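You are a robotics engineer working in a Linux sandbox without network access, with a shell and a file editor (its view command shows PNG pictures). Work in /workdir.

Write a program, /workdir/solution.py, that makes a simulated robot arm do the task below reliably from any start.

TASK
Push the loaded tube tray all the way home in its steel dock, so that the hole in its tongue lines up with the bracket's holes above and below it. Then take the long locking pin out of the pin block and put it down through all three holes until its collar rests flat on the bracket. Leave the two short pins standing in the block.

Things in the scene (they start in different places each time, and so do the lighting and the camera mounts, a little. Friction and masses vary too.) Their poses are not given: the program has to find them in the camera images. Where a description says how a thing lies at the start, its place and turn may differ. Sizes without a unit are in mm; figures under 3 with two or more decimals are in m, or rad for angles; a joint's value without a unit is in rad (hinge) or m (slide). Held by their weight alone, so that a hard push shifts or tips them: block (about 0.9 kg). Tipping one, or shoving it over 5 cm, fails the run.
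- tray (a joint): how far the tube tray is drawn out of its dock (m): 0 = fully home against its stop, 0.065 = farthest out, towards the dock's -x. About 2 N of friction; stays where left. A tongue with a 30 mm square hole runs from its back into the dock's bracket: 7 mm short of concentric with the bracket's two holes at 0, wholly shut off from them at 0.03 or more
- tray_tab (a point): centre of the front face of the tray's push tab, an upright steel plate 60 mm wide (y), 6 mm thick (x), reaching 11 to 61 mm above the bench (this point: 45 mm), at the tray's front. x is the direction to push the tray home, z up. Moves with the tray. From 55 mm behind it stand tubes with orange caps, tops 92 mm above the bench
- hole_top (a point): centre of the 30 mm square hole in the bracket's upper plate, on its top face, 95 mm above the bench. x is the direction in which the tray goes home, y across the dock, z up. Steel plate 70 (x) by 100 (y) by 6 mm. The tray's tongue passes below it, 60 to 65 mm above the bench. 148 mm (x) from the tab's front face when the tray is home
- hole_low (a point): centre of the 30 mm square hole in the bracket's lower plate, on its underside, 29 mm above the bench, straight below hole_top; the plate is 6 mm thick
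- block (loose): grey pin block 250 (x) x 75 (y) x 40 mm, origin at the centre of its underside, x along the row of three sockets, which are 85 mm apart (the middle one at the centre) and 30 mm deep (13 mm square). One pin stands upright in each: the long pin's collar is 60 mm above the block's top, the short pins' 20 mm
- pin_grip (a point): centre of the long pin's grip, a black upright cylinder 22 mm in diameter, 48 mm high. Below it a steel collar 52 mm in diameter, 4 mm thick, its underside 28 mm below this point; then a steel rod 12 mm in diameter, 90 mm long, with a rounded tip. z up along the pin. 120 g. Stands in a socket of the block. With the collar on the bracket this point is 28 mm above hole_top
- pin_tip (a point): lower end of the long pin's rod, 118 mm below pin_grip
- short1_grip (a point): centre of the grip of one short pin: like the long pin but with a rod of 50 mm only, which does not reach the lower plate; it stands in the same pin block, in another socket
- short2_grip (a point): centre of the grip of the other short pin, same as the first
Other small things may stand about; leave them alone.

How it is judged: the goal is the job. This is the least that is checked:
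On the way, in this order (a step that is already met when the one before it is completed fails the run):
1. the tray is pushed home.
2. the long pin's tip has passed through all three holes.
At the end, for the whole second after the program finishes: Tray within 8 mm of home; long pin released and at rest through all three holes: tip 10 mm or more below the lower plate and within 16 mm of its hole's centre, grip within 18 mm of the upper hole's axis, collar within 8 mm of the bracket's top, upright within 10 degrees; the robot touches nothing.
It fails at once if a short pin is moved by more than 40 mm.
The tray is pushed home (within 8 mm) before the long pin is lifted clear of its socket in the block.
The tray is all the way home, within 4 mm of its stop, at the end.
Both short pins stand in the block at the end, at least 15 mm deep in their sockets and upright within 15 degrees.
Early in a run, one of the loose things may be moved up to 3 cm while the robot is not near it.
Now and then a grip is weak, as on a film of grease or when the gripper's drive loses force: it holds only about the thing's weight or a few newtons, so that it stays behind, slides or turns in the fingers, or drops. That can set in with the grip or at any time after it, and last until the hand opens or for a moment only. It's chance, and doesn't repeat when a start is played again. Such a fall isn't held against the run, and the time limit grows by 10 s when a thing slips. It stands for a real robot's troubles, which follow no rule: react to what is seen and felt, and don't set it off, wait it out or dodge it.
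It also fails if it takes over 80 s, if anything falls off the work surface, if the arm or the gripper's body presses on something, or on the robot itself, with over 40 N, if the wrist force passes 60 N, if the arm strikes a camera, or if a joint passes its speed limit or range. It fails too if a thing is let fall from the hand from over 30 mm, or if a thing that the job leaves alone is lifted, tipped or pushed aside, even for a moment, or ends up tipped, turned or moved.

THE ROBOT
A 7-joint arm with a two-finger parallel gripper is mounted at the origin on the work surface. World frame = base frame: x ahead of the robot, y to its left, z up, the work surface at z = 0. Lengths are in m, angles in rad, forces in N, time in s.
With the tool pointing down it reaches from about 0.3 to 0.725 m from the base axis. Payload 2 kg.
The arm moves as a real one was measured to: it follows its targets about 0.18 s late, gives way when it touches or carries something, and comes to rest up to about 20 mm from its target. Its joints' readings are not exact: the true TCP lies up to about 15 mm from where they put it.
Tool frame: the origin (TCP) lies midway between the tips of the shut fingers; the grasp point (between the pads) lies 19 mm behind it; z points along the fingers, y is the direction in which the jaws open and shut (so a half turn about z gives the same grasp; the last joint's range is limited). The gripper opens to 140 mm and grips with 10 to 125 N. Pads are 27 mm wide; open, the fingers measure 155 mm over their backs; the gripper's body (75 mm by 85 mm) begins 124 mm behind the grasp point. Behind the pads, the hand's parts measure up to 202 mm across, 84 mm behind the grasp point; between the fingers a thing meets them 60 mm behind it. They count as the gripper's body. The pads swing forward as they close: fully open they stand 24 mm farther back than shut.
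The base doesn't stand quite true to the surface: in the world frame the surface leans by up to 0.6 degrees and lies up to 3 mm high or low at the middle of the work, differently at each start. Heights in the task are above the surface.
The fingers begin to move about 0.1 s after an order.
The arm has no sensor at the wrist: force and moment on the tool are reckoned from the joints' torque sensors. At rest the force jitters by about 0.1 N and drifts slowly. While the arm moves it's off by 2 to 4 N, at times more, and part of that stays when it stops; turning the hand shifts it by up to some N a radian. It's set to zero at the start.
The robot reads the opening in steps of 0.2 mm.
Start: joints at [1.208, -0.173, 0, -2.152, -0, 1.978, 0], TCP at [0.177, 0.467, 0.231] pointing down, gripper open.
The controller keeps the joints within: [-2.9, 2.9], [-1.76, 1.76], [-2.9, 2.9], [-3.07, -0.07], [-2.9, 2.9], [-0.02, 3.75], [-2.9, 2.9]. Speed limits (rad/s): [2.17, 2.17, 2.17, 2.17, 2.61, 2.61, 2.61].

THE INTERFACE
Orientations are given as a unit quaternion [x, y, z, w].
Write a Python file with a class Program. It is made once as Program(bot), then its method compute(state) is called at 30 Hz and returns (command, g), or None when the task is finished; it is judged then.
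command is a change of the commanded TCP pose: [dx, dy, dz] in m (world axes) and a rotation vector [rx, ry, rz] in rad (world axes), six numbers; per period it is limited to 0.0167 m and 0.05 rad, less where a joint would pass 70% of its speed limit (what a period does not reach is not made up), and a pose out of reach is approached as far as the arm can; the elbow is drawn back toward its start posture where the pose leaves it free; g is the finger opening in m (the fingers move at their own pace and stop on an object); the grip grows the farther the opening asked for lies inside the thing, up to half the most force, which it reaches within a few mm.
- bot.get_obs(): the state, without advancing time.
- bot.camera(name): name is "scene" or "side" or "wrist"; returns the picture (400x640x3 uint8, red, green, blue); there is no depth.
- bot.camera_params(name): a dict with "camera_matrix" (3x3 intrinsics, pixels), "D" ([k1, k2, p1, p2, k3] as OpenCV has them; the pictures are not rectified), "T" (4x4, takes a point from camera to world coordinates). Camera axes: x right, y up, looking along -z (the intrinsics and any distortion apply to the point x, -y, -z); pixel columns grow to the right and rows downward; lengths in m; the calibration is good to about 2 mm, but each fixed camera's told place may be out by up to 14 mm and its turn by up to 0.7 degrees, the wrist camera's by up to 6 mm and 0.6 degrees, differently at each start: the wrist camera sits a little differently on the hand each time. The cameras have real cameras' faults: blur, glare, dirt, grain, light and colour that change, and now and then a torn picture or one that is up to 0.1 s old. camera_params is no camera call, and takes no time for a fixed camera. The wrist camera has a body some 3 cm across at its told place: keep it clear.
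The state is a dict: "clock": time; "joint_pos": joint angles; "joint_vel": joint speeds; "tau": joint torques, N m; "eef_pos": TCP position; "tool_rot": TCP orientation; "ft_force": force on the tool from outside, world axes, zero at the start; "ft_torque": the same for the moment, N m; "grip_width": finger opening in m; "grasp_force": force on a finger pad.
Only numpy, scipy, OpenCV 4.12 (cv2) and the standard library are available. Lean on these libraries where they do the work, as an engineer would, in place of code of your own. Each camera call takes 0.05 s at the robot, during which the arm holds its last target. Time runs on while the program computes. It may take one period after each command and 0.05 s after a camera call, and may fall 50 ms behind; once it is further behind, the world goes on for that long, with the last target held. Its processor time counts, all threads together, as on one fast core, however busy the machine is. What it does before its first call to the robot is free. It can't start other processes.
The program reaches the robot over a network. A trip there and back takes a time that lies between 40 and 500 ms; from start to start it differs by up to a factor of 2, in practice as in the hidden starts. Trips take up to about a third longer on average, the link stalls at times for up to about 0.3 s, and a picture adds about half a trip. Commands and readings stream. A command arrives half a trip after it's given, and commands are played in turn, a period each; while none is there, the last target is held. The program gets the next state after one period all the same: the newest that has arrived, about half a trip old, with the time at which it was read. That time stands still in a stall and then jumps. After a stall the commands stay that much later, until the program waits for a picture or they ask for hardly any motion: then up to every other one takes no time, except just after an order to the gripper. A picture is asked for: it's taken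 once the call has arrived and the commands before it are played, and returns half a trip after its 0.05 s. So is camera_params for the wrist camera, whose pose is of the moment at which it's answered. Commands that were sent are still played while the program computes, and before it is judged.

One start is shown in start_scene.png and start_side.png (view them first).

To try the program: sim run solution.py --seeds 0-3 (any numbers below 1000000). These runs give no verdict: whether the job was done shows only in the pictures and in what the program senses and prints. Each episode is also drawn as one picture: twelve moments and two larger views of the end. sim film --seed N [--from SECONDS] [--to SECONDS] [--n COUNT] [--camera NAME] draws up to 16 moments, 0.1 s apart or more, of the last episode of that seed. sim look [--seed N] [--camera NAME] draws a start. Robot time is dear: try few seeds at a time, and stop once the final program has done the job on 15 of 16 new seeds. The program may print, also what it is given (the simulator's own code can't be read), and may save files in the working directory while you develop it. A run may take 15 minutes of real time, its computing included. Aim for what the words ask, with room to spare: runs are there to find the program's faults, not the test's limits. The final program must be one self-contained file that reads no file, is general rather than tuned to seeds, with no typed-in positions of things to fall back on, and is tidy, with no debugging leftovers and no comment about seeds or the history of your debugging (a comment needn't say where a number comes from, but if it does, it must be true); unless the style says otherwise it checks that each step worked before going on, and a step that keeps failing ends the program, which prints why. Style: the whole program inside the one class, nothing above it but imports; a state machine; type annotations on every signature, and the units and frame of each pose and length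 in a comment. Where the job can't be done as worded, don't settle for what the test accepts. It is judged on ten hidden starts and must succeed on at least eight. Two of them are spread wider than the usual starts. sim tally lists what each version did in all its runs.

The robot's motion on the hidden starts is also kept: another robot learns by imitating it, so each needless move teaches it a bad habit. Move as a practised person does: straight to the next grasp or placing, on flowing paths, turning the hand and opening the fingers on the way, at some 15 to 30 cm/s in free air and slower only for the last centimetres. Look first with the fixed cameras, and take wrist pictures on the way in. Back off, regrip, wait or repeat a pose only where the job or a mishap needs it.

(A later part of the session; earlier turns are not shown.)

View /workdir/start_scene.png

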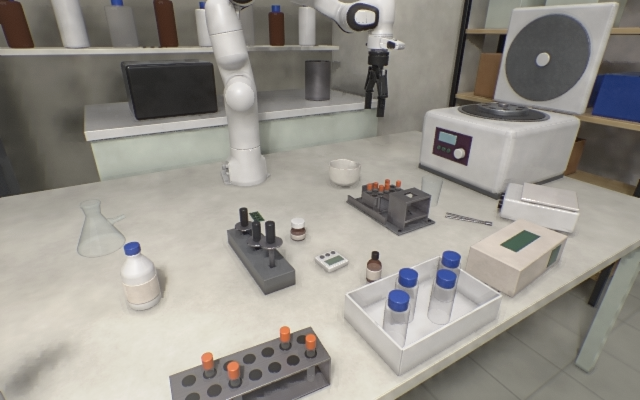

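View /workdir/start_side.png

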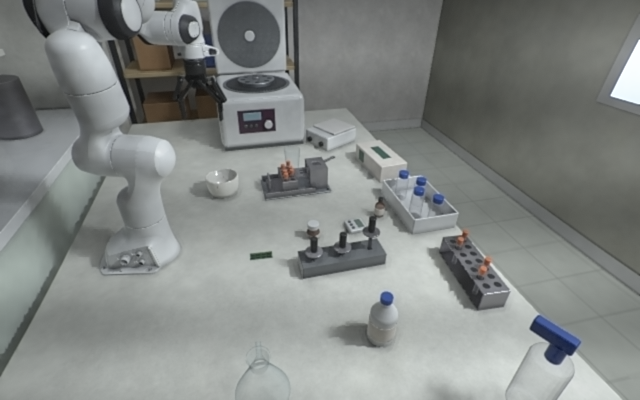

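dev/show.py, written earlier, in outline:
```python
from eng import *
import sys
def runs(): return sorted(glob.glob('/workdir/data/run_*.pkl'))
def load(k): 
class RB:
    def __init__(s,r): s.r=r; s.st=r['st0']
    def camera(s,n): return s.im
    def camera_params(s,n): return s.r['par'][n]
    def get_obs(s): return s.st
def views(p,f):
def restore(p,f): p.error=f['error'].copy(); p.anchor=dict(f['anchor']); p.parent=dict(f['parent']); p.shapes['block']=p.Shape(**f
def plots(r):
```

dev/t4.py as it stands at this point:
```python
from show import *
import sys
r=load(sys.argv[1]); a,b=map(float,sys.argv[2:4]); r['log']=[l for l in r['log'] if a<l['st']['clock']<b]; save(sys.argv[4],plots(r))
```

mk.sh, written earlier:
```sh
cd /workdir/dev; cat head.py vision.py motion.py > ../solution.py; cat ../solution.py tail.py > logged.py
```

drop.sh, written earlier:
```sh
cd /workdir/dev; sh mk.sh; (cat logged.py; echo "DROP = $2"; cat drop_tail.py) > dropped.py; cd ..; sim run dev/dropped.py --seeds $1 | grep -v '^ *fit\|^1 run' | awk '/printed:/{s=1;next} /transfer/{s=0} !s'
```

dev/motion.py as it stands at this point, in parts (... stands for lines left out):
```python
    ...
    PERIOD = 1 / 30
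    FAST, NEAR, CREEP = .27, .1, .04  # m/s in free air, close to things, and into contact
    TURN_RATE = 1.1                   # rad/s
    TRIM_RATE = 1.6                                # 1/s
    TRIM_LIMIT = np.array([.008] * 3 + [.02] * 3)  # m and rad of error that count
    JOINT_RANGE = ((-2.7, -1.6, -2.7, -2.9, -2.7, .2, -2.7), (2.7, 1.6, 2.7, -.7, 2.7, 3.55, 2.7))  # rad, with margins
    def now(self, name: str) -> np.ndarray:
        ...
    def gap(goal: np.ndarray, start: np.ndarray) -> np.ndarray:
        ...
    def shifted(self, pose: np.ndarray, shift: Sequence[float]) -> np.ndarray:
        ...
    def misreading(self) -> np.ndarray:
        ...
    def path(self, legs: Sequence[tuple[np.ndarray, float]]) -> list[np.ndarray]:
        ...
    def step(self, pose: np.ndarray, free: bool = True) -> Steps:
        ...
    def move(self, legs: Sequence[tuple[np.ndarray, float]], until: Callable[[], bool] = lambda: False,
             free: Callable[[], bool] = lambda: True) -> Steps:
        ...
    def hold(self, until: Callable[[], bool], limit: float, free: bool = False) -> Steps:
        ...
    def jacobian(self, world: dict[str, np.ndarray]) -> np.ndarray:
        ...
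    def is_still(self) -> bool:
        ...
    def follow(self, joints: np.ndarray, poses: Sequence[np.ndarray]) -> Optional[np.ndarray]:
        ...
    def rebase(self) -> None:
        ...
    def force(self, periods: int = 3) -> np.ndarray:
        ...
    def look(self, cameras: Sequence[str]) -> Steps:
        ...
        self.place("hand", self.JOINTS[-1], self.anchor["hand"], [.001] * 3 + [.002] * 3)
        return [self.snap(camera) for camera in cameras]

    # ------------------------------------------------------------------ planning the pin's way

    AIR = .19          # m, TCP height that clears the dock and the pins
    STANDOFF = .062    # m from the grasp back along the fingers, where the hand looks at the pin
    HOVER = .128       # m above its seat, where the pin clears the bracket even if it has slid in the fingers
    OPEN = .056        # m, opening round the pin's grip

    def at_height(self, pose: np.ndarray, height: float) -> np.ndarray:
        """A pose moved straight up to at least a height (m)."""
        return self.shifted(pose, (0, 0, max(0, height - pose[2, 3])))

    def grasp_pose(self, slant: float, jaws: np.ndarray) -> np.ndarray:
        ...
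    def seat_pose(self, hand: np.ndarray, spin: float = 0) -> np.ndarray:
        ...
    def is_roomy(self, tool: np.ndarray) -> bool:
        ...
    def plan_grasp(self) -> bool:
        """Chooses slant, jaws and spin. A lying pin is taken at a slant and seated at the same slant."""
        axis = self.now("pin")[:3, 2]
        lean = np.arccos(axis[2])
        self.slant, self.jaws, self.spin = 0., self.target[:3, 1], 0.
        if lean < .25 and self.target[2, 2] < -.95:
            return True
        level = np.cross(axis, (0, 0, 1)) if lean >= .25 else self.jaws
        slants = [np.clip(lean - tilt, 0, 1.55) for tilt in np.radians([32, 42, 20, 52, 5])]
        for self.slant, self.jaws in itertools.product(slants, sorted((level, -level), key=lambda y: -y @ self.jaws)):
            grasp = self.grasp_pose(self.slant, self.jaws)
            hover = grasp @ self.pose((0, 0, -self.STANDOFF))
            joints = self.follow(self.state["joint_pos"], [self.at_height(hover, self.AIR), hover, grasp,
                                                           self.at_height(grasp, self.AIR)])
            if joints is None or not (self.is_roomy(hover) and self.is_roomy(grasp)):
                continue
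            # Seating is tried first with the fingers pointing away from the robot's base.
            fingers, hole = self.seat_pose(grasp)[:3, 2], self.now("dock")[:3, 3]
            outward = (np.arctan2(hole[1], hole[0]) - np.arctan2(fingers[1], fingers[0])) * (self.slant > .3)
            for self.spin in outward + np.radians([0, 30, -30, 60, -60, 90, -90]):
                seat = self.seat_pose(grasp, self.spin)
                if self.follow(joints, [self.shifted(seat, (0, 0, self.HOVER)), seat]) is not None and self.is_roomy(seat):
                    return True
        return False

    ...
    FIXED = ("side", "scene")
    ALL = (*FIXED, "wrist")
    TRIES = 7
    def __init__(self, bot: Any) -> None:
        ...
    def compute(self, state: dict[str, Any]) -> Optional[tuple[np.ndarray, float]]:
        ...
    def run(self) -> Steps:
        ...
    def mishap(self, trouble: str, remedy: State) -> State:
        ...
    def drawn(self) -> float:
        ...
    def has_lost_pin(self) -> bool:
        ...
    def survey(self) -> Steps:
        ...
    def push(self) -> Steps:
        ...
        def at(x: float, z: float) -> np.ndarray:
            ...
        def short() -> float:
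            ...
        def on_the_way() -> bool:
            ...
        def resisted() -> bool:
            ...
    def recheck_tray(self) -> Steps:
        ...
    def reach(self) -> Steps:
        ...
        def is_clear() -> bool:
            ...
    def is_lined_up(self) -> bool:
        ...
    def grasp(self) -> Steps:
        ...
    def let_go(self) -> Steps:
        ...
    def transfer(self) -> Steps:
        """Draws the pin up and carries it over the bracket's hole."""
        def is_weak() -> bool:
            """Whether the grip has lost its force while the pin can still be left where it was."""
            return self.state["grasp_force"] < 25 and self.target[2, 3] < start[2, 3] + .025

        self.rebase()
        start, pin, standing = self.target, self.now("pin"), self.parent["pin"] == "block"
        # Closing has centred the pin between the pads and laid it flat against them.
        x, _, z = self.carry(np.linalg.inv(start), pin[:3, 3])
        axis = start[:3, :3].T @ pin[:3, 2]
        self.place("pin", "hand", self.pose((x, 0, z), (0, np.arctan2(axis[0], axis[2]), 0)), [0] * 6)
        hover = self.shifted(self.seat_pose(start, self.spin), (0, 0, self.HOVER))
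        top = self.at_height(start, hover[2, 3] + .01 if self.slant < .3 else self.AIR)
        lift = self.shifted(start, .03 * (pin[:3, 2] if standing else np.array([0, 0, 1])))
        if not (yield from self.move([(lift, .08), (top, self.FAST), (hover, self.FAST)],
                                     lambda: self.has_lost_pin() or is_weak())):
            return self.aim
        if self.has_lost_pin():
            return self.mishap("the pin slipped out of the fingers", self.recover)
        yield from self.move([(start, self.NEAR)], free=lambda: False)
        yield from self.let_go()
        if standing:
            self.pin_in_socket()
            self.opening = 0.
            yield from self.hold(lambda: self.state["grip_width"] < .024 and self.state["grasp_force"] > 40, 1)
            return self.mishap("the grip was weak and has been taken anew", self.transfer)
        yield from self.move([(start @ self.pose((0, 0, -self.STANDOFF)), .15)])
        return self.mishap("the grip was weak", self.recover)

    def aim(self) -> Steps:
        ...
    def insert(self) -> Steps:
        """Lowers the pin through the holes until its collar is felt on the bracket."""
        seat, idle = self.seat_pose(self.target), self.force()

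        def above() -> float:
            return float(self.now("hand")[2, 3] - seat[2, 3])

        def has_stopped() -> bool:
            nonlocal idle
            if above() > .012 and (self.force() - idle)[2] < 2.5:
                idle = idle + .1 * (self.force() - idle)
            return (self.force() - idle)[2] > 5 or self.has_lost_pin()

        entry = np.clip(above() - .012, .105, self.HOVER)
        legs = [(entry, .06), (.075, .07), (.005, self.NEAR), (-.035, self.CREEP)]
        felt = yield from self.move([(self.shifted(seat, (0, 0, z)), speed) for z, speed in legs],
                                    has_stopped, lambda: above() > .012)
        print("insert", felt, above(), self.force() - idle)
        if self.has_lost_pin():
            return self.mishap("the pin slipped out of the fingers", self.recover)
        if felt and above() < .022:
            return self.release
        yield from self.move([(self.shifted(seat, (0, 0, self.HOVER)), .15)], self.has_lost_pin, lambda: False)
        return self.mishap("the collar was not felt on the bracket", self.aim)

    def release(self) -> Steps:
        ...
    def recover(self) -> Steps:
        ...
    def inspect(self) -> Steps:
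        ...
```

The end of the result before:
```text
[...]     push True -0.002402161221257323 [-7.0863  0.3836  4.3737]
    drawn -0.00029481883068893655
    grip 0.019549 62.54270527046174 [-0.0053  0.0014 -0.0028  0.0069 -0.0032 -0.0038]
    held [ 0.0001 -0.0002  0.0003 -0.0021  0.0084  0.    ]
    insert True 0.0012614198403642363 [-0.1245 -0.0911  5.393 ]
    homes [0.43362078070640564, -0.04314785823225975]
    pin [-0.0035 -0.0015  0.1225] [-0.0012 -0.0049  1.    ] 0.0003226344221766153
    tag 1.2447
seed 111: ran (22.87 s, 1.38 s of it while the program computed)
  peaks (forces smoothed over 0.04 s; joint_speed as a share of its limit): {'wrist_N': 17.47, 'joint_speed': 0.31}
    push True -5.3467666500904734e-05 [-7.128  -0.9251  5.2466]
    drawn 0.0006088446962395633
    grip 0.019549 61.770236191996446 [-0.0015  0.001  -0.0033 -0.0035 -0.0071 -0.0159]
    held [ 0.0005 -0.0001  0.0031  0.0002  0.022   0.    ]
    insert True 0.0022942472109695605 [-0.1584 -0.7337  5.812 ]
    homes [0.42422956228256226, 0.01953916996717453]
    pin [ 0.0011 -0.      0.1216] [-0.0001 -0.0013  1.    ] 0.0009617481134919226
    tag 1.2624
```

```bash
cd /workdir/dev; cat > t5.py <<'E'
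from show import *
import sys
for fn in runs()[-int(sys.argv[1]):]:
    r=pickle.load(open(fn,'rb')); p=P2(RB(r)); F=r['fits']; B=[]
    for f in (F[0],F[1],F[-1]):
        V=views(p,f)[:2]; restore(p,F[-1]); p.anchor['block']=f['anchor']['block']; p.error[p.slot('block')]=f['error'][p.slot('block')]; p.spread*=0; p.loosen('block',(.01,.01,0,0,0,.04)); s=p.fit(V,('block',)); B.append(p.now('block'))
    d=lambda a,b:'%4.1fmm %4.1fdeg'%(1e3*np.linalg.norm(p.gap(a,b)[:3]),np.degrees(p.gap(a,b)[5]))
    L=r['log']; tips=np.array([(np.linalg.inv(l['dock'])@l['pin']@[0,0,-.118,1])[:3] for l in L if l['fit']==len(F)-1 and l['g']==0])*1e3
    m=tips[(tips[:,2]<96)&(tips[:,2]>20)]
    lift=[l['st']['ft_force'][2] for l in L if l['fit']==2]
    H=np.array([l['hand'][:3,3] for l in L]); Q=np.array([l['st']['joint_pos'] for l in L])
    print(fn[-10:-4],'early',d(B[1],B[0]),'lift',d(B[2],B[1]),'tip x %.1f..%.1f y %.1f..%.1f'%(m[:,0].min(),m[:,0].max(),m[:,1].min(),m[:,1].max()),'minFz %.1f'%(min(lift)-np.median(lift)),'r %.3f %.3f z %.3f q4 %.2f %.2f'%(np.hypot(*H.T[:2]).min(),np.hypot(*H.T[:2]).max(),H[:,2].min(),Q[:,3].min(),Q[:,3].max()),'cam',np.abs(F[-1]['error'][:12]).max().round(3))
E
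export OMP_NUM_THREADS=1 OPENBLAS_NUM_THREADS=1; python3 t5.py 12; sed -i 's/TRIES = 7/TRIES = 5/' motion.py; sh drop.sh 8 1.1; sh drop.sh 9 1.5
```

```text
1.2866 early  0.0mm  0.0deg lift  0.1mm -0.1deg tip x -9.1..-0.3 y -1.7..-0.2 minFz -5.1 r 0.356 0.695 z 0.037 q4 -2.60 -1.33 cam 0.005
1.2833 early  0.0mm -0.0deg lift  0.0mm -0.0deg tip x -6.9..0.0 y -3.6..-0.1 minFz -5.1 r 0.439 0.653 z 0.036 q4 -2.59 -1.57 cam 0.009
1.2498 early  0.3mm -0.1deg lift  0.5mm  0.2deg tip x -6.4..0.9 y -0.6..5.0 minFz -4.4 r 0.320 0.699 z 0.035 q4 -2.69 -1.25 cam 0.011
1.2936 early  0.0mm  0.0deg lift  0.0mm -0.0deg tip x -3.5..-0.2 y -7.8..0.6 minFz -4.5 r 0.486 0.719 z 0.033 q4 -2.30 -1.16 cam 0.011
1.2863 early  0.2mm -0.1deg lift  0.2mm  0.2deg tip x -6.2..-0.3 y -2.6..0.3 minFz -4.3 r 0.427 0.674 z 0.034 q4 -2.57 -1.46 cam 0.009
1.2604 early  0.0mm -0.0deg lift  0.1mm -0.0deg tip x -4.9..-0.5 y -3.2..1.8 minFz -4.2 r 0.445 0.697 z 0.036 q4 -2.52 -1.34 cam 0.012
1.2461 early  0.2mm -0.1deg lift  0.2mm  0.1deg tip x -5.1..-0.3 y -2.5..2.3 minFz -4.6 r 0.321 0.697 z 0.031 q4 -2.69 -1.29 cam 0.008
1.2846 early  0.0mm -0.1deg lift  0.1mm  0.1deg tip x -4.3..1.0 y -5.3..-0.2 minFz -2.8 r 0.426 0.700 z 0.032 q4 -2.57 -1.34 cam 0.011
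1.2624 early  0.1mm  0.0deg lift  0.1mm  0.1deg tip x -6.1..-0.7 y -1.1..0.3 minFz -4.0 r 0.423 0.647 z 0.036 q4 -2.62 -1.61 cam 0.012
1.2719 early  0.0mm -0.1deg lift  0.7mm  0.1deg tip x -7.3..-1.4 y -2.4..5.2 minFz -3.8 r 0.263 0.675 z 0.035 q4 -2.81 -1.43 cam 0.009
1.2447 early  0.0mm -0.0deg lift  0.1mm -0.1deg tip x -3.2..-0.2 y 1.8..2.4 minFz -4.8 r 0.267 0.690 z 0.034 q4 -2.81 -1.41 cam 0.014
1.2624 early  0.1mm -0.0deg lift  0.2mm  0.0deg tip x -4.1..0.8 y -5.2..-0.6 minFz -4.4 r 0.393 0.641 z 0.037 q4 -2.73 -1.63 cam 0.015
seed 8: ran (33.78 s, 3.52 s of it while the program computed)
  peaks (forces smoothed over 0.04 s; joint_speed as a share of its limit): {'wrist_N': 18.39, 'joint_speed': 0.61}
    11.82 transfer
    13.7 s: the pin slipped out of the fingers
    13.65 recover
    13.65 inspect
    homes [0.060071127489209175, 0.19890642911195755]
       search ['pin'] 0.31
       search ['pin'] 0.48
    14.9 s: the pin has fallen and may still be rolling
    14.89 inspect
    homes [0.05979974567890167, 0.19706416130065918]
       search ['pin'] 0.31
       search ['pin'] 0.48
    pin [-0.1297 -0.2387  0.0318] [-0.0249 -0.9712  0.2369] 0.00010195303069338024
    16.33 reach
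    drawn 0.0002788702225600126
    20.81 grasp
    grip 0.018511 62.267626600078074 [-0.001   0.0008 -0.0104 -0.0036  0.0027  0.007 ]
    22.94 transfer
    25.87 aim
    held [-0.0025 -0.0002 -0.0009 -0.0025  0.0062  0.    ]
    27.02 insert
    insert True 0.0025709876181253533 [-3.6331 -1.667   6.1336]
    29.61 release
    31.47 inspect
    homes [0.48465315997600555, 0.196617741137743]
    pin [0.0014 0.0007 0.1225] [0.0023 0.0011 1.    ] 0.00042616345040513703
    Done: the pin is seated, and the tray is seen 0.4 mm from its stop.
    tag 1.2954
seed 8 drawn, picture: /workdir/pics/film_50_8.png
seed 9: ran (42.06 s, 7.78 s of it while the program computed)
  peaks (forces smoothed over 0.04 s; joint_speed as a share of its limit): {'wrist_N': 15.9, 'joint_speed': 0.76}
    12.33 transfer
    14.5 s: the pin slipped out of the fingers
    14.47 recover
    14.47 inspect
    homes [0.12111848592758179, 0.007799321785569191]
       search ['pin'] 0.26
       search ['pin'] 0.19
       search ['pin'] 0.22
    15.6 s: the pin has fallen and may still be rolling
    15.55 inspect
    homes [0.11936726421117783, 0.006515460554510355]
       search ['pin'] 0.27
       search ['pin'] 0.19
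       search ['pin'] 0.23
    pin [-0.0827  0.1647  0.017 ] [-0.9465  0.1    -0.3068] 0.0011931018060673537
    19.31 reach
    drawn 0.0011984463352189278
    25.83 grasp
    grip 0.017127 64.36393963955197 [ 0.0004  0.0028 -0.0062  0.0062 -0.0193 -0.0028]
    28.23 transfer
    32.30 aim
    held [ 0.0005 -0.0001 -0.0022 -0.0005  0.0052  0.    ]
    34.10 insert
    insert True -0.0002438596918281355 [-1.9759  0.7225  5.1819]
    37.34 release
    39.43 inspect
    homes [0.4617207944393158, 0.007432793267071247]
    pin [-0.0006 -0.0032  0.1205] [0.0017 0.0024 1.    ] 0.0011989440247289762
    Done: the pin is seated, and the tray is seen 1.2 mm from its stop.
    tag 1.2618
seed 9 drawn, picture: /workdir/pics/film_51_9.png
```

View /workdir/pics/film_51_9.png

```bash
cd /workdir/dev; python3 t4.py 1.2936 15 24 ../pics/a.png; python3 t4.py 1.2866 9 20 ../pics/b.png; cd ..; sim film --seed 9 --from 20 --to 40 --n 16 --camera side
```

View /workdir/pics/part_4_9.png

View /workdir/pics/a.png

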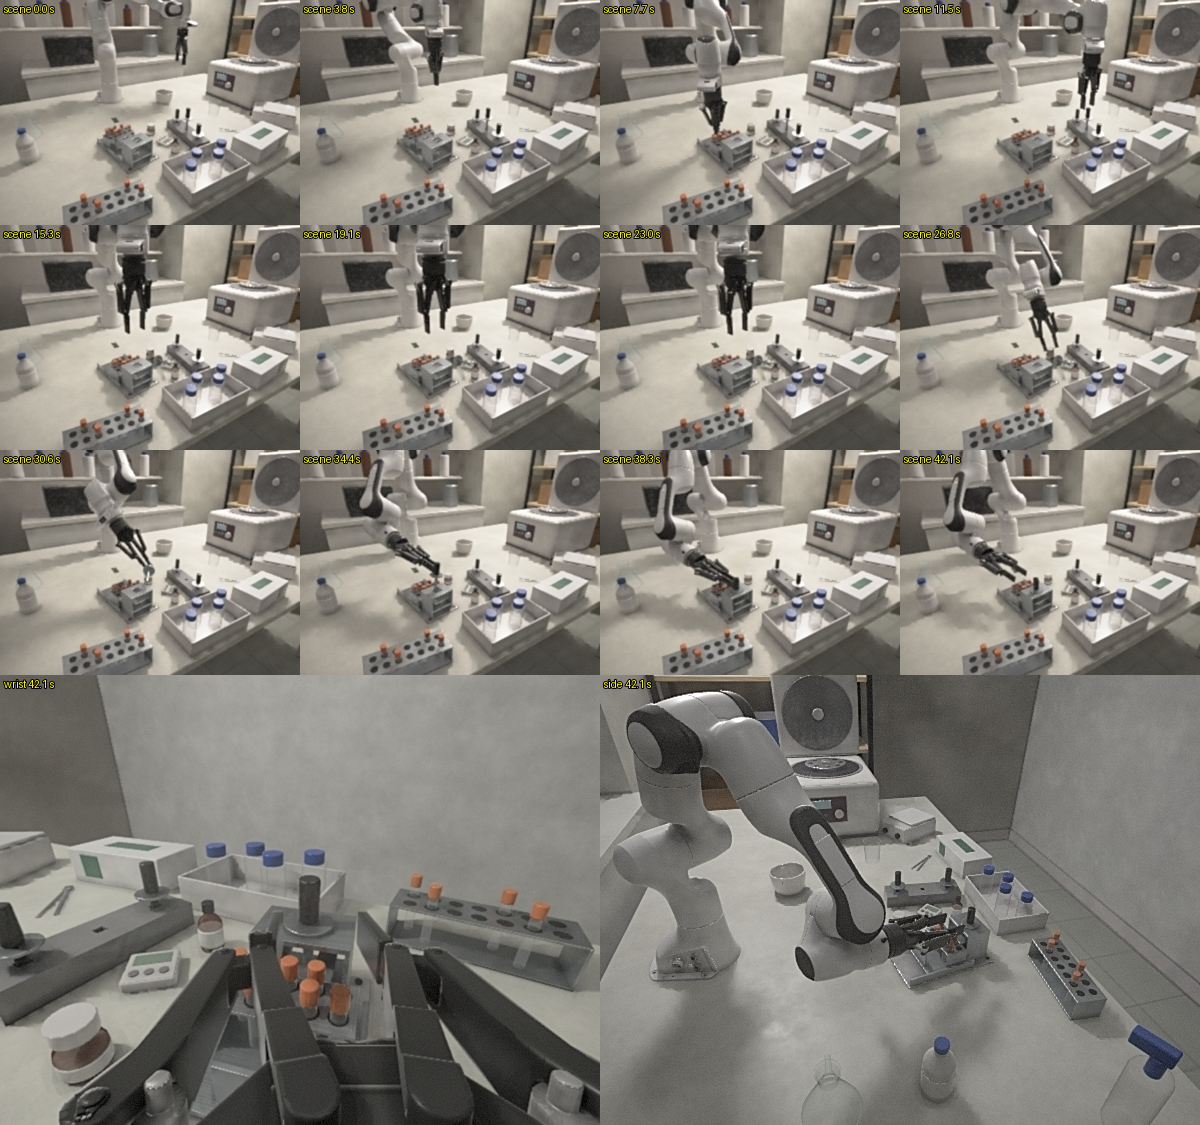

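```text
picture: /workdir/pics/part_4_9.png
```

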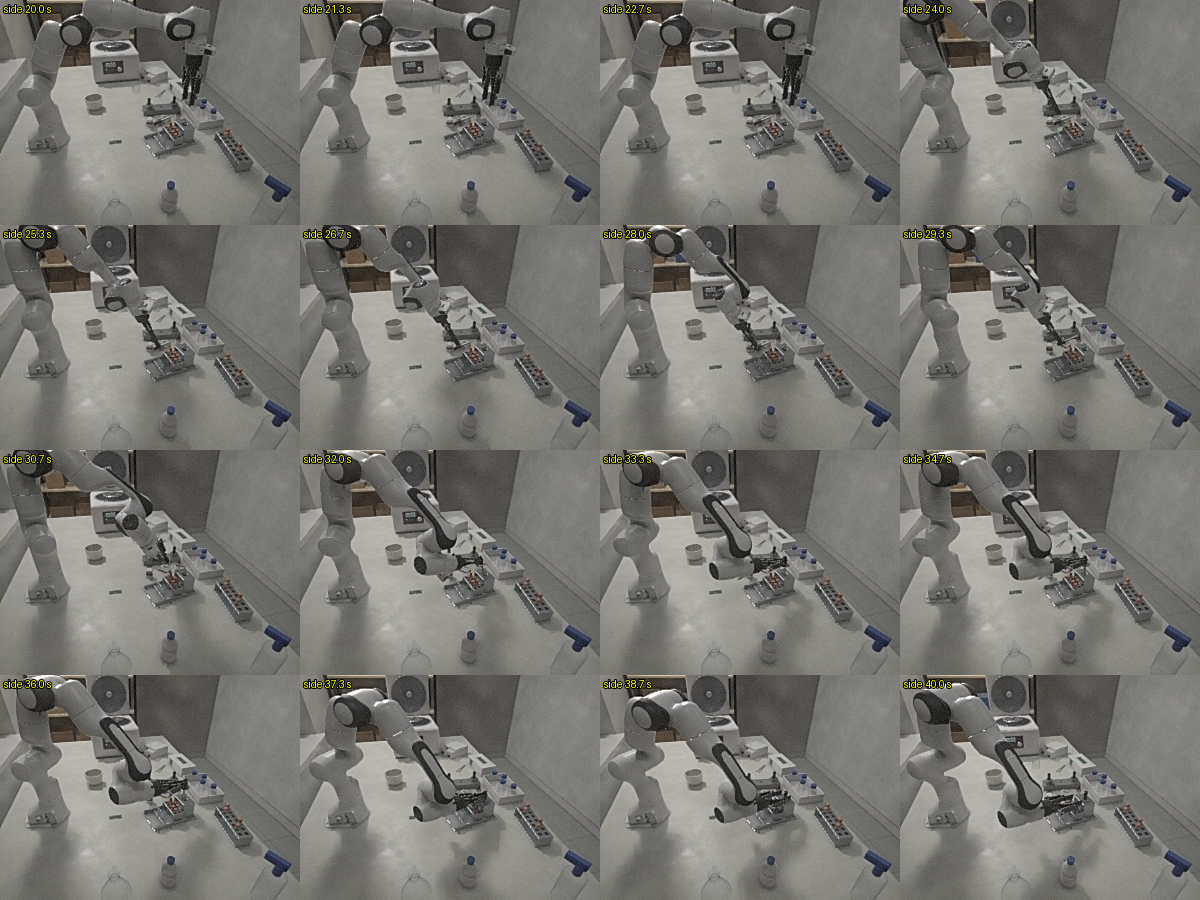

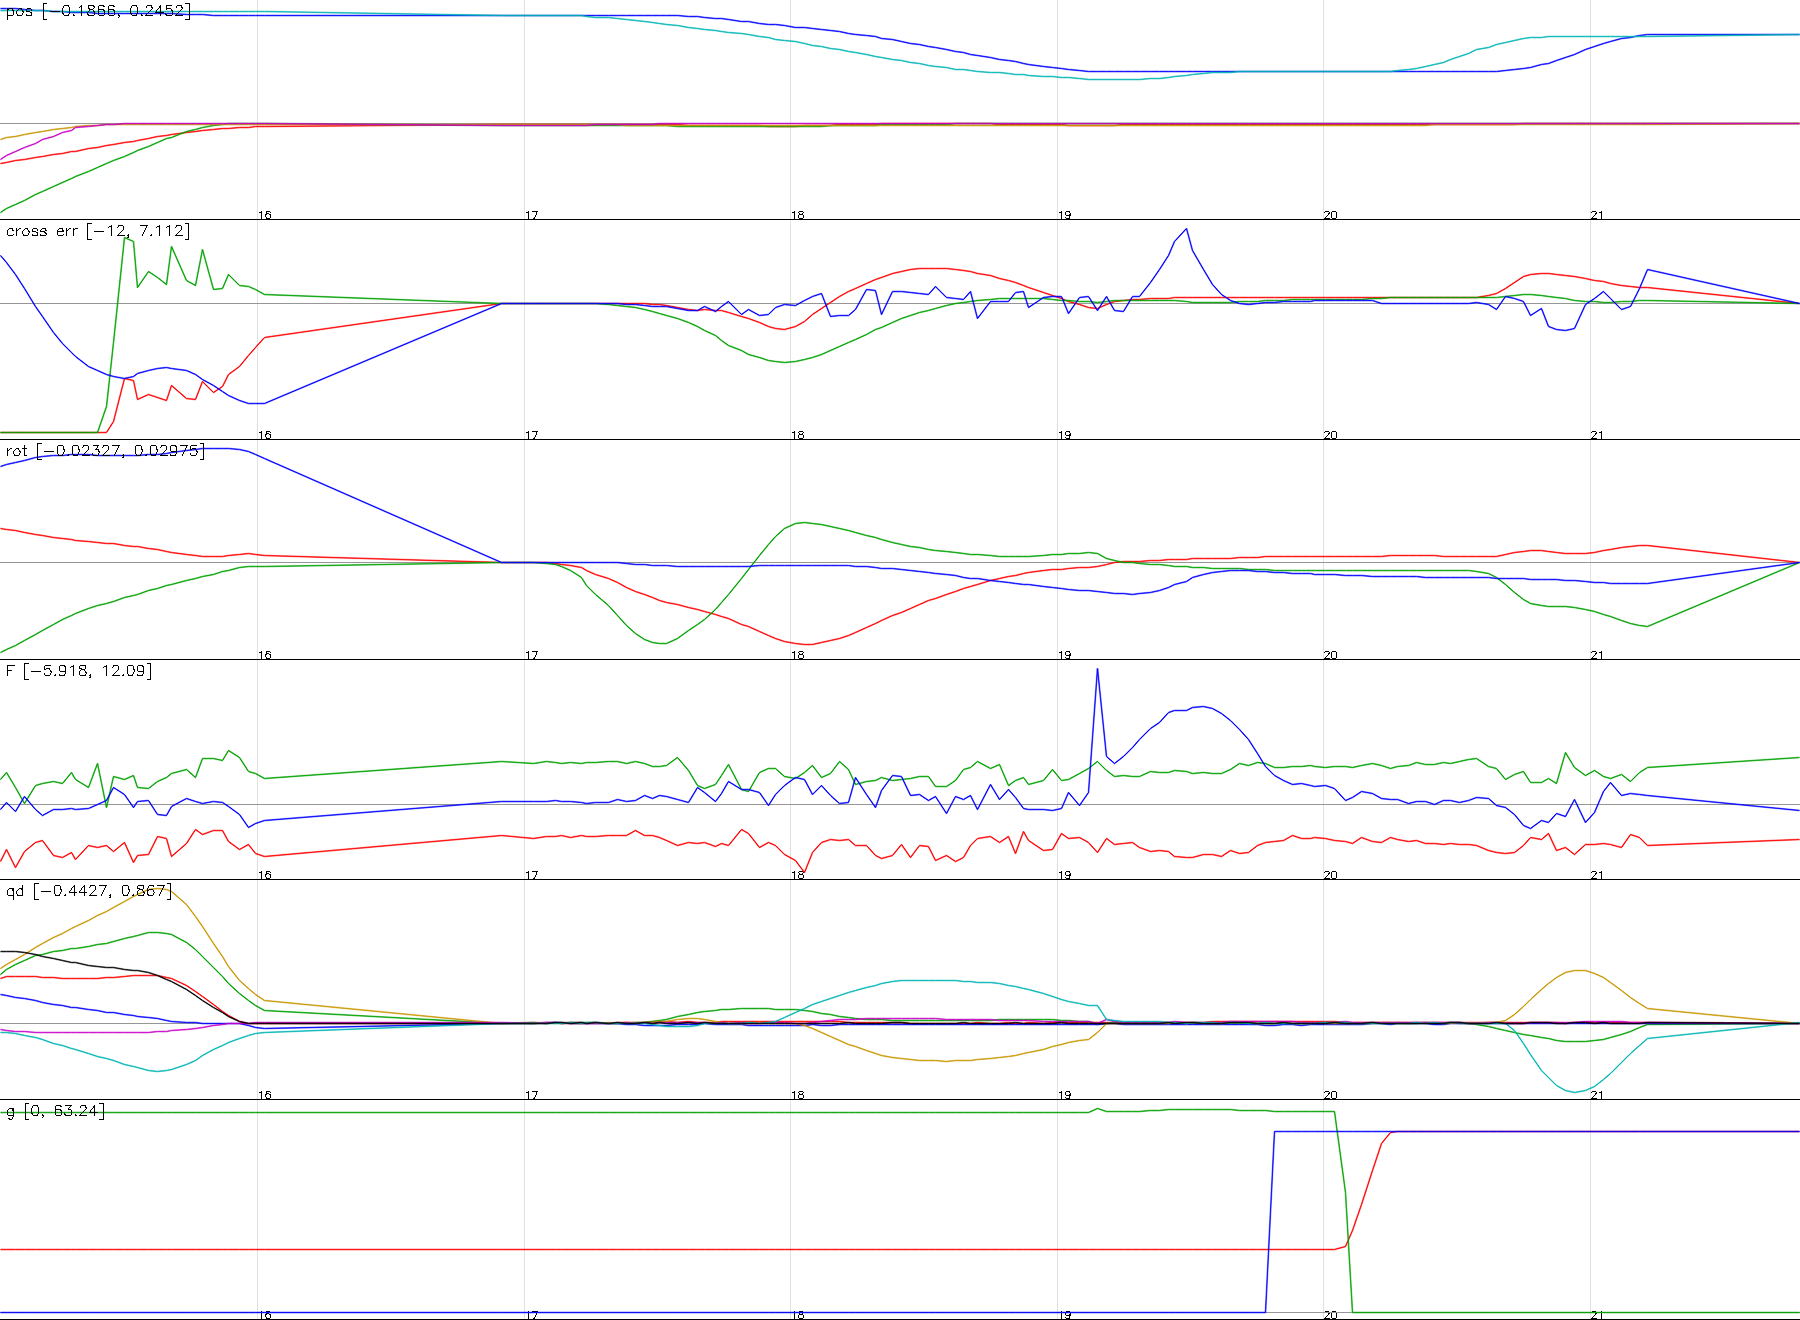

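```bash
cd /workdir/dev; cat > t6.py <<'E'
from show import *
A=[];Y=[];W=[]
for fn in runs()[-16:]:
    r=pickle.load(open(fn,'rb')); p=P2(RB(r)); L=r['log'][:-1]; st=r['st0']
    C=p.pose(st['eef_pos'],R.from_quat(st['tool_rot']).as_rotvec()); last=np.zeros(6); Cs=[]
    for l in L:
        d=l['cum']-last; last=l['cum']; C=C.copy(); C[:3,3]+=d[:3]; C[:3,:3]=R.from_rotvec(d[3:]).as_matrix()@C[:3,:3]; Cs.append(C)
    if len(r['fits'])>4: continue
    rows=[]
    for i,l in enumerate(L):
        s=l['st']; qd=s['joint_vel']
        if i<12 or i%2 or np.abs(qd).max()>.45 or (l['g']==0 and l['hand'][2,3]<.125) : continue
        J=p.jacobian(p.frames(s['joint_pos'])); T=p.pose(s['eef_pos'],R.from_quat(s['tool_rot']).as_rotvec())
        rows.append((i,J,T,qd,s['joint_pos']))
    best=None
    for k in range(2,10):
        a=[];y=[]
        for i,J,T,qd,q in rows:
            e=p.gap(Cs[i-k],T); stuck=np.abs(qd)<.004
            if stuck.sum()>3: continue
            S=np.diag([1,1,1,.25,.25,.25]); Js=S@J; P=np.eye(6)-Js[:,stuck]@np.linalg.pinv(Js[:,stuck]) if stuck.any() else np.eye(6)
            a.append(P@np.c_[Js*np.sign(qd),Js*qd,Js]); y.append(P@S@e)
        a=np.vstack(a);y=np.concatenate(y); x=np.linalg.lstsq(np.vstack([a,.01*np.eye(21)]),np.r_[y,np.zeros(21)],rcond=None)[0]; res=np.std(y-a@x)
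        if best is None or res<best[0]: best=(res,k,a,y,x)
    print(best[:2],np.std(best[3]),best[4][:7]*1e3); A.append(best[2]);Y.append(best[3])
a=np.vstack(A);y=np.concatenate(Y); x=np.linalg.lstsq(a,y,rcond=None)[0]; print(x.reshape(3,7),np.std(y-a@x))
E
export OMP_NUM_THREADS=1 OPENBLAS_NUM_THREADS=1; python3 t6.py
```

```text
(np.float64(0.0033670538261427693), 9) 0.006900991303781079 [-0.7058 -9.9374 -2.6833  5.4639 -7.0139  7.8177  3.0576]
(np.float64(0.004054436301319135), 9) 0.009385009692061672 [-2.1906 -9.1972 -6.1188  0.8871  0.2315  3.3508  8.1046]
(np.float64(0.004113870272180371), 9) 0.00986799656836673 [ -2.3521  15.2947 -11.093    3.9788  20.6033  -0.1741  23.6806]
(np.float64(0.0033881430759170237), 9) 0.009193402511703449 [-3.1408 -3.3915 -8.8228  0.1413  7.8066 -1.1921 13.7487]
(np.float64(0.001973842595004563), 9) 0.007004153243184547 [ 2.7829 -4.1739 -0.9061  3.9434 16.9906  9.8622 24.5651]
(np.float64(0.006311145142737245), 9) 0.016456972957101794 [ -2.2566   2.5624 -12.7346   6.9799  -4.9673  14.8368   4.983 ]
(np.float64(0.0052652692811167405), 9) 0.010744357187764711 [-1.0477  2.7934 -5.6601 10.622  22.6263  6.3025 11.9048]
(np.float64(0.006215477628577646), 9) 0.014656959011885599 [23.5277 -2.093  33.8675  3.553  43.3251 10.9582 16.5727]
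(np.float64(0.003148706907212196), 9) 0.009486795516974629 [10.9344  1.007   4.3294  2.022   8.034  10.966  17.0145]
(np.float64(0.0015204728400490144), 9) 0.004246598478231884 [-0.9216 -2.8655 -0.1655  2.8831 11.4184  3.3965 22.0639]
(np.float64(0.003880363974115203), 9) 0.01102256681438397 [ 6.4987  8.9549  2.9682  8.3845 10.0819 17.5549 14.7273]
(np.float64(0.0030040762441675725), 9) 0.008214715751457867 [-3.1377  2.9632 -8.7978  3.4835 11.7554 10.0758 18.9546]
[[ 0.0038  0.0002  0.0018  0.0041  0.0127  0.0064  0.0162]
 [ 0.1186  0.1387  0.1691  0.139   0.0964  0.1505  0.1472]
 [ 0.0044 -0.0037 -0.0064  0.0074  0.0022 -0.0089 -0.004 ]] 0.0056028927173399625
```

```bash
cd /workdir/dev; cat > t6.py <<'E'
from show import *
A=[];Y=[];Q=[]
for fn in runs()[1:]:
    r=pickle.load(open(fn,'rb')); p=P2(RB(r)); L=r['log'][:-1]; st=r['st0']
    if len(r['fits'])>4: continue
    C=p.pose(st['eef_pos'],R.from_quat(st['tool_rot']).as_rotvec()); last=np.zeros(6); sg=np.zeros(7); nf=1
    for l in r['log']:
        s=l['st']
        if l['fit']>nf:
            nf=l['fit']; J=p.jacobian(p.frames(s['joint_pos'])); e=p.gap(C,p.pose(s['eef_pos'],R.from_quat(s['tool_rot']).as_rotvec()))
            S=np.diag([1,1,1,.25,.25,.25]); A.append(S@np.c_[J*sg,J,J*(s['tau']-st['tau'])]); Y.append(S@e)
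        d=l['cum']-last; last=l['cum']; C=C.copy(); C[:3,3]+=d[:3]; C[:3,:3]=R.from_rotvec(d[3:]).as_matrix()@C[:3,:3]
        sg=np.where(np.abs(s['joint_vel'])>.008,np.sign(s['joint_vel']),sg)
a=np.vstack(A);y=np.concatenate(Y)
for n in (7,14,21):
    x=np.linalg.lstsq(a[:,:n],y,rcond=None)[0]; print(len(A),x.reshape(-1,7)*1e3,np.std(y),(y-a[:,:n]@x).reshape(-1,6).std(0)*1e3)
E
export OMP_NUM_THREADS=1 OPENBLAS_NUM_THREADS=1; python3 t6.py
```

```text
57 [[ 1.3725 -2.2785 -2.1022  8.0014  5.3172 10.7378 11.8369]] 0.0032000332198508777 [1.9613 1.4885 1.7859 1.6671 1.4781 1.7634]
57 [[  2.1243  -1.9041  -1.7848   1.4532   6.0447   6.1882  12.0802]
 [  2.7728  10.914   -7.1303  26.4031   2.4508 -20.5133  -4.8677]] 0.0032000332198508777 [1.9394 1.4731 1.6707 1.6414 1.1926 1.7993]
57 [[  1.9932  -1.9681  -1.4381   0.2906   4.6189   7.3994   9.5411]
 [ -2.7953  17.2403  -0.6195  28.2061   0.0264 -21.9991  -2.6214]
 [ -0.5373   0.2811   0.3357   1.2098   3.8335  -0.8005   7.0313]] 0.0032000332198508777 [1.8807 1.1882 1.045  1.5037 1.2035 1.8177]
```

```bash
cd /workdir/dev; python3 - <<'E'
s=open('motion.py').read()
s=s.replace("    HOVER = .128       # m above its seat, where the pin clears the bracket even if it has slid in the fingers\n","""    CARRY = .14        # m above its seat, where the pin clears the bracket even if it has slid in the fingers
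    HOVER = .108       # m above its seat, where the pin's tip is just over the hole
""")
s=s.replace("self.follow(joints, [self.shifted(seat, (0, 0, self.HOVER)), seat])","self.follow(joints, [self.shifted(seat, (0, 0, self.CARRY)), seat])")
s=s.replace('''        hover = self.shifted(self.seat_pose(start, self.spin), (0, 0, self.HOVER))
        top = self.at_height(start, hover[2, 3] + .01 if''','''        seat = self.seat_pose(start, self.spin)
        over, hover = (self.shifted(seat, (0, 0, height)) for height in (self.CARRY, self.HOVER))
        top = self.at_height(start, over[2, 3] if''').replace("(top, self.FAST), (hover, self.FAST)],\n                                     lambda","(top, self.FAST), (over, self.FAST), (hover, .08)],\n                                     lambda")
s=s.replace('''        entry = np.clip(above() - .012, .105, self.HOVER)
        legs = [(entry, .06), (.075, .07),''','''        legs = [(self.HOVER - .005, .035), (.075, .06),''')
open('motion.py','w').write(s)
E
sh mk.sh; cd ..; for s in 100-101 103 109; do sim run dev/logged.py --seeds $s | grep 'ran\|held\|insert T\| s: \|Done\|tag'; done; cd dev; python3 t5.py 4; python3 t4.py 1.2866 12 20 ../pics/a.png
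```

View /workdir/pics/a.png

```text
seed 100: ran (21.47 s, 1.26 s of it while the program computed)
    11.59 transfer
    held [-0.0003 -0.      0.0002  0.0005  0.0151  0.    ]
    insert True 8.67826058696397e-05 [0.2724 0.0227 5.1548]
    Done: the pin is seated, and the tray is seen 0.7 mm from its stop.
    tag 1.2936
seed 101: ran (21.07 s, 1.24 s of it while the program computed)
    11.51 transfer
    held [0.0006 0.0001 0.     0.0008 0.0379 0.    ]
    insert True 0.0013775523687594715 [-2.9968  1.206   5.825 ]
    Done: the pin is seated, and the tray is seen 0.2 mm from its stop.
    tag 1.2866
seed 103: ran (23.81 s, 1.34 s of it while the program computed)
    13.03 transfer
    held [-0.0001 -0.0001  0.0023  0.0007  0.0611  0.    ]
    insert True -0.004240647791809202 [-0.4463  1.8534  6.5711]
    Done: the pin is seated, and the tray is seen 0.6 mm from its stop.
    tag 1.2498
seed 109: ran (24.36 s, 1.27 s of it while the program computed)
    13.58 transfer
    held [ 0.0004 -0.     -0.0006  0.0008  0.0297  0.    ]
    insert True 0.0011390617289661203 [-0.1025  1.0211  5.2582]
    Done: the pin is seated, and the tray is seen 0.1 mm from its stop.
    tag 1.2719
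1.2866 early  0.0mm  0.0deg lift  0.0mm -0.0deg tip x -5.7..-0.0 y -2.3..0.1 minFz -4.6 r 0.356 0.697 z 0.036 q4 -2.60 -1.33 cam 0.006
1.2936 early  0.0mm  0.0deg lift  0.0mm -0.0deg tip x -0.4..4.2 y -3.5..-0.8 minFz -4.4 r 0.486 0.723 z 0.034 q4 -2.30 -1.17 cam 0.011
1.2498 early  0.3mm -0.1deg lift  0.5mm  0.2deg tip x -2.0..1.5 y 1.1..3.7 minFz -4.5 r 0.320 0.702 z 0.035 q4 -2.69 -1.26 cam 0.011
1.2719 early  0.0mm -0.1deg lift  0.7mm  0.1deg tip x -3.2..1.0 y -3.9..0.8 minFz -4.4 r 0.263 0.676 z 0.035 q4 -2.81 -1.44 cam 0.009
```

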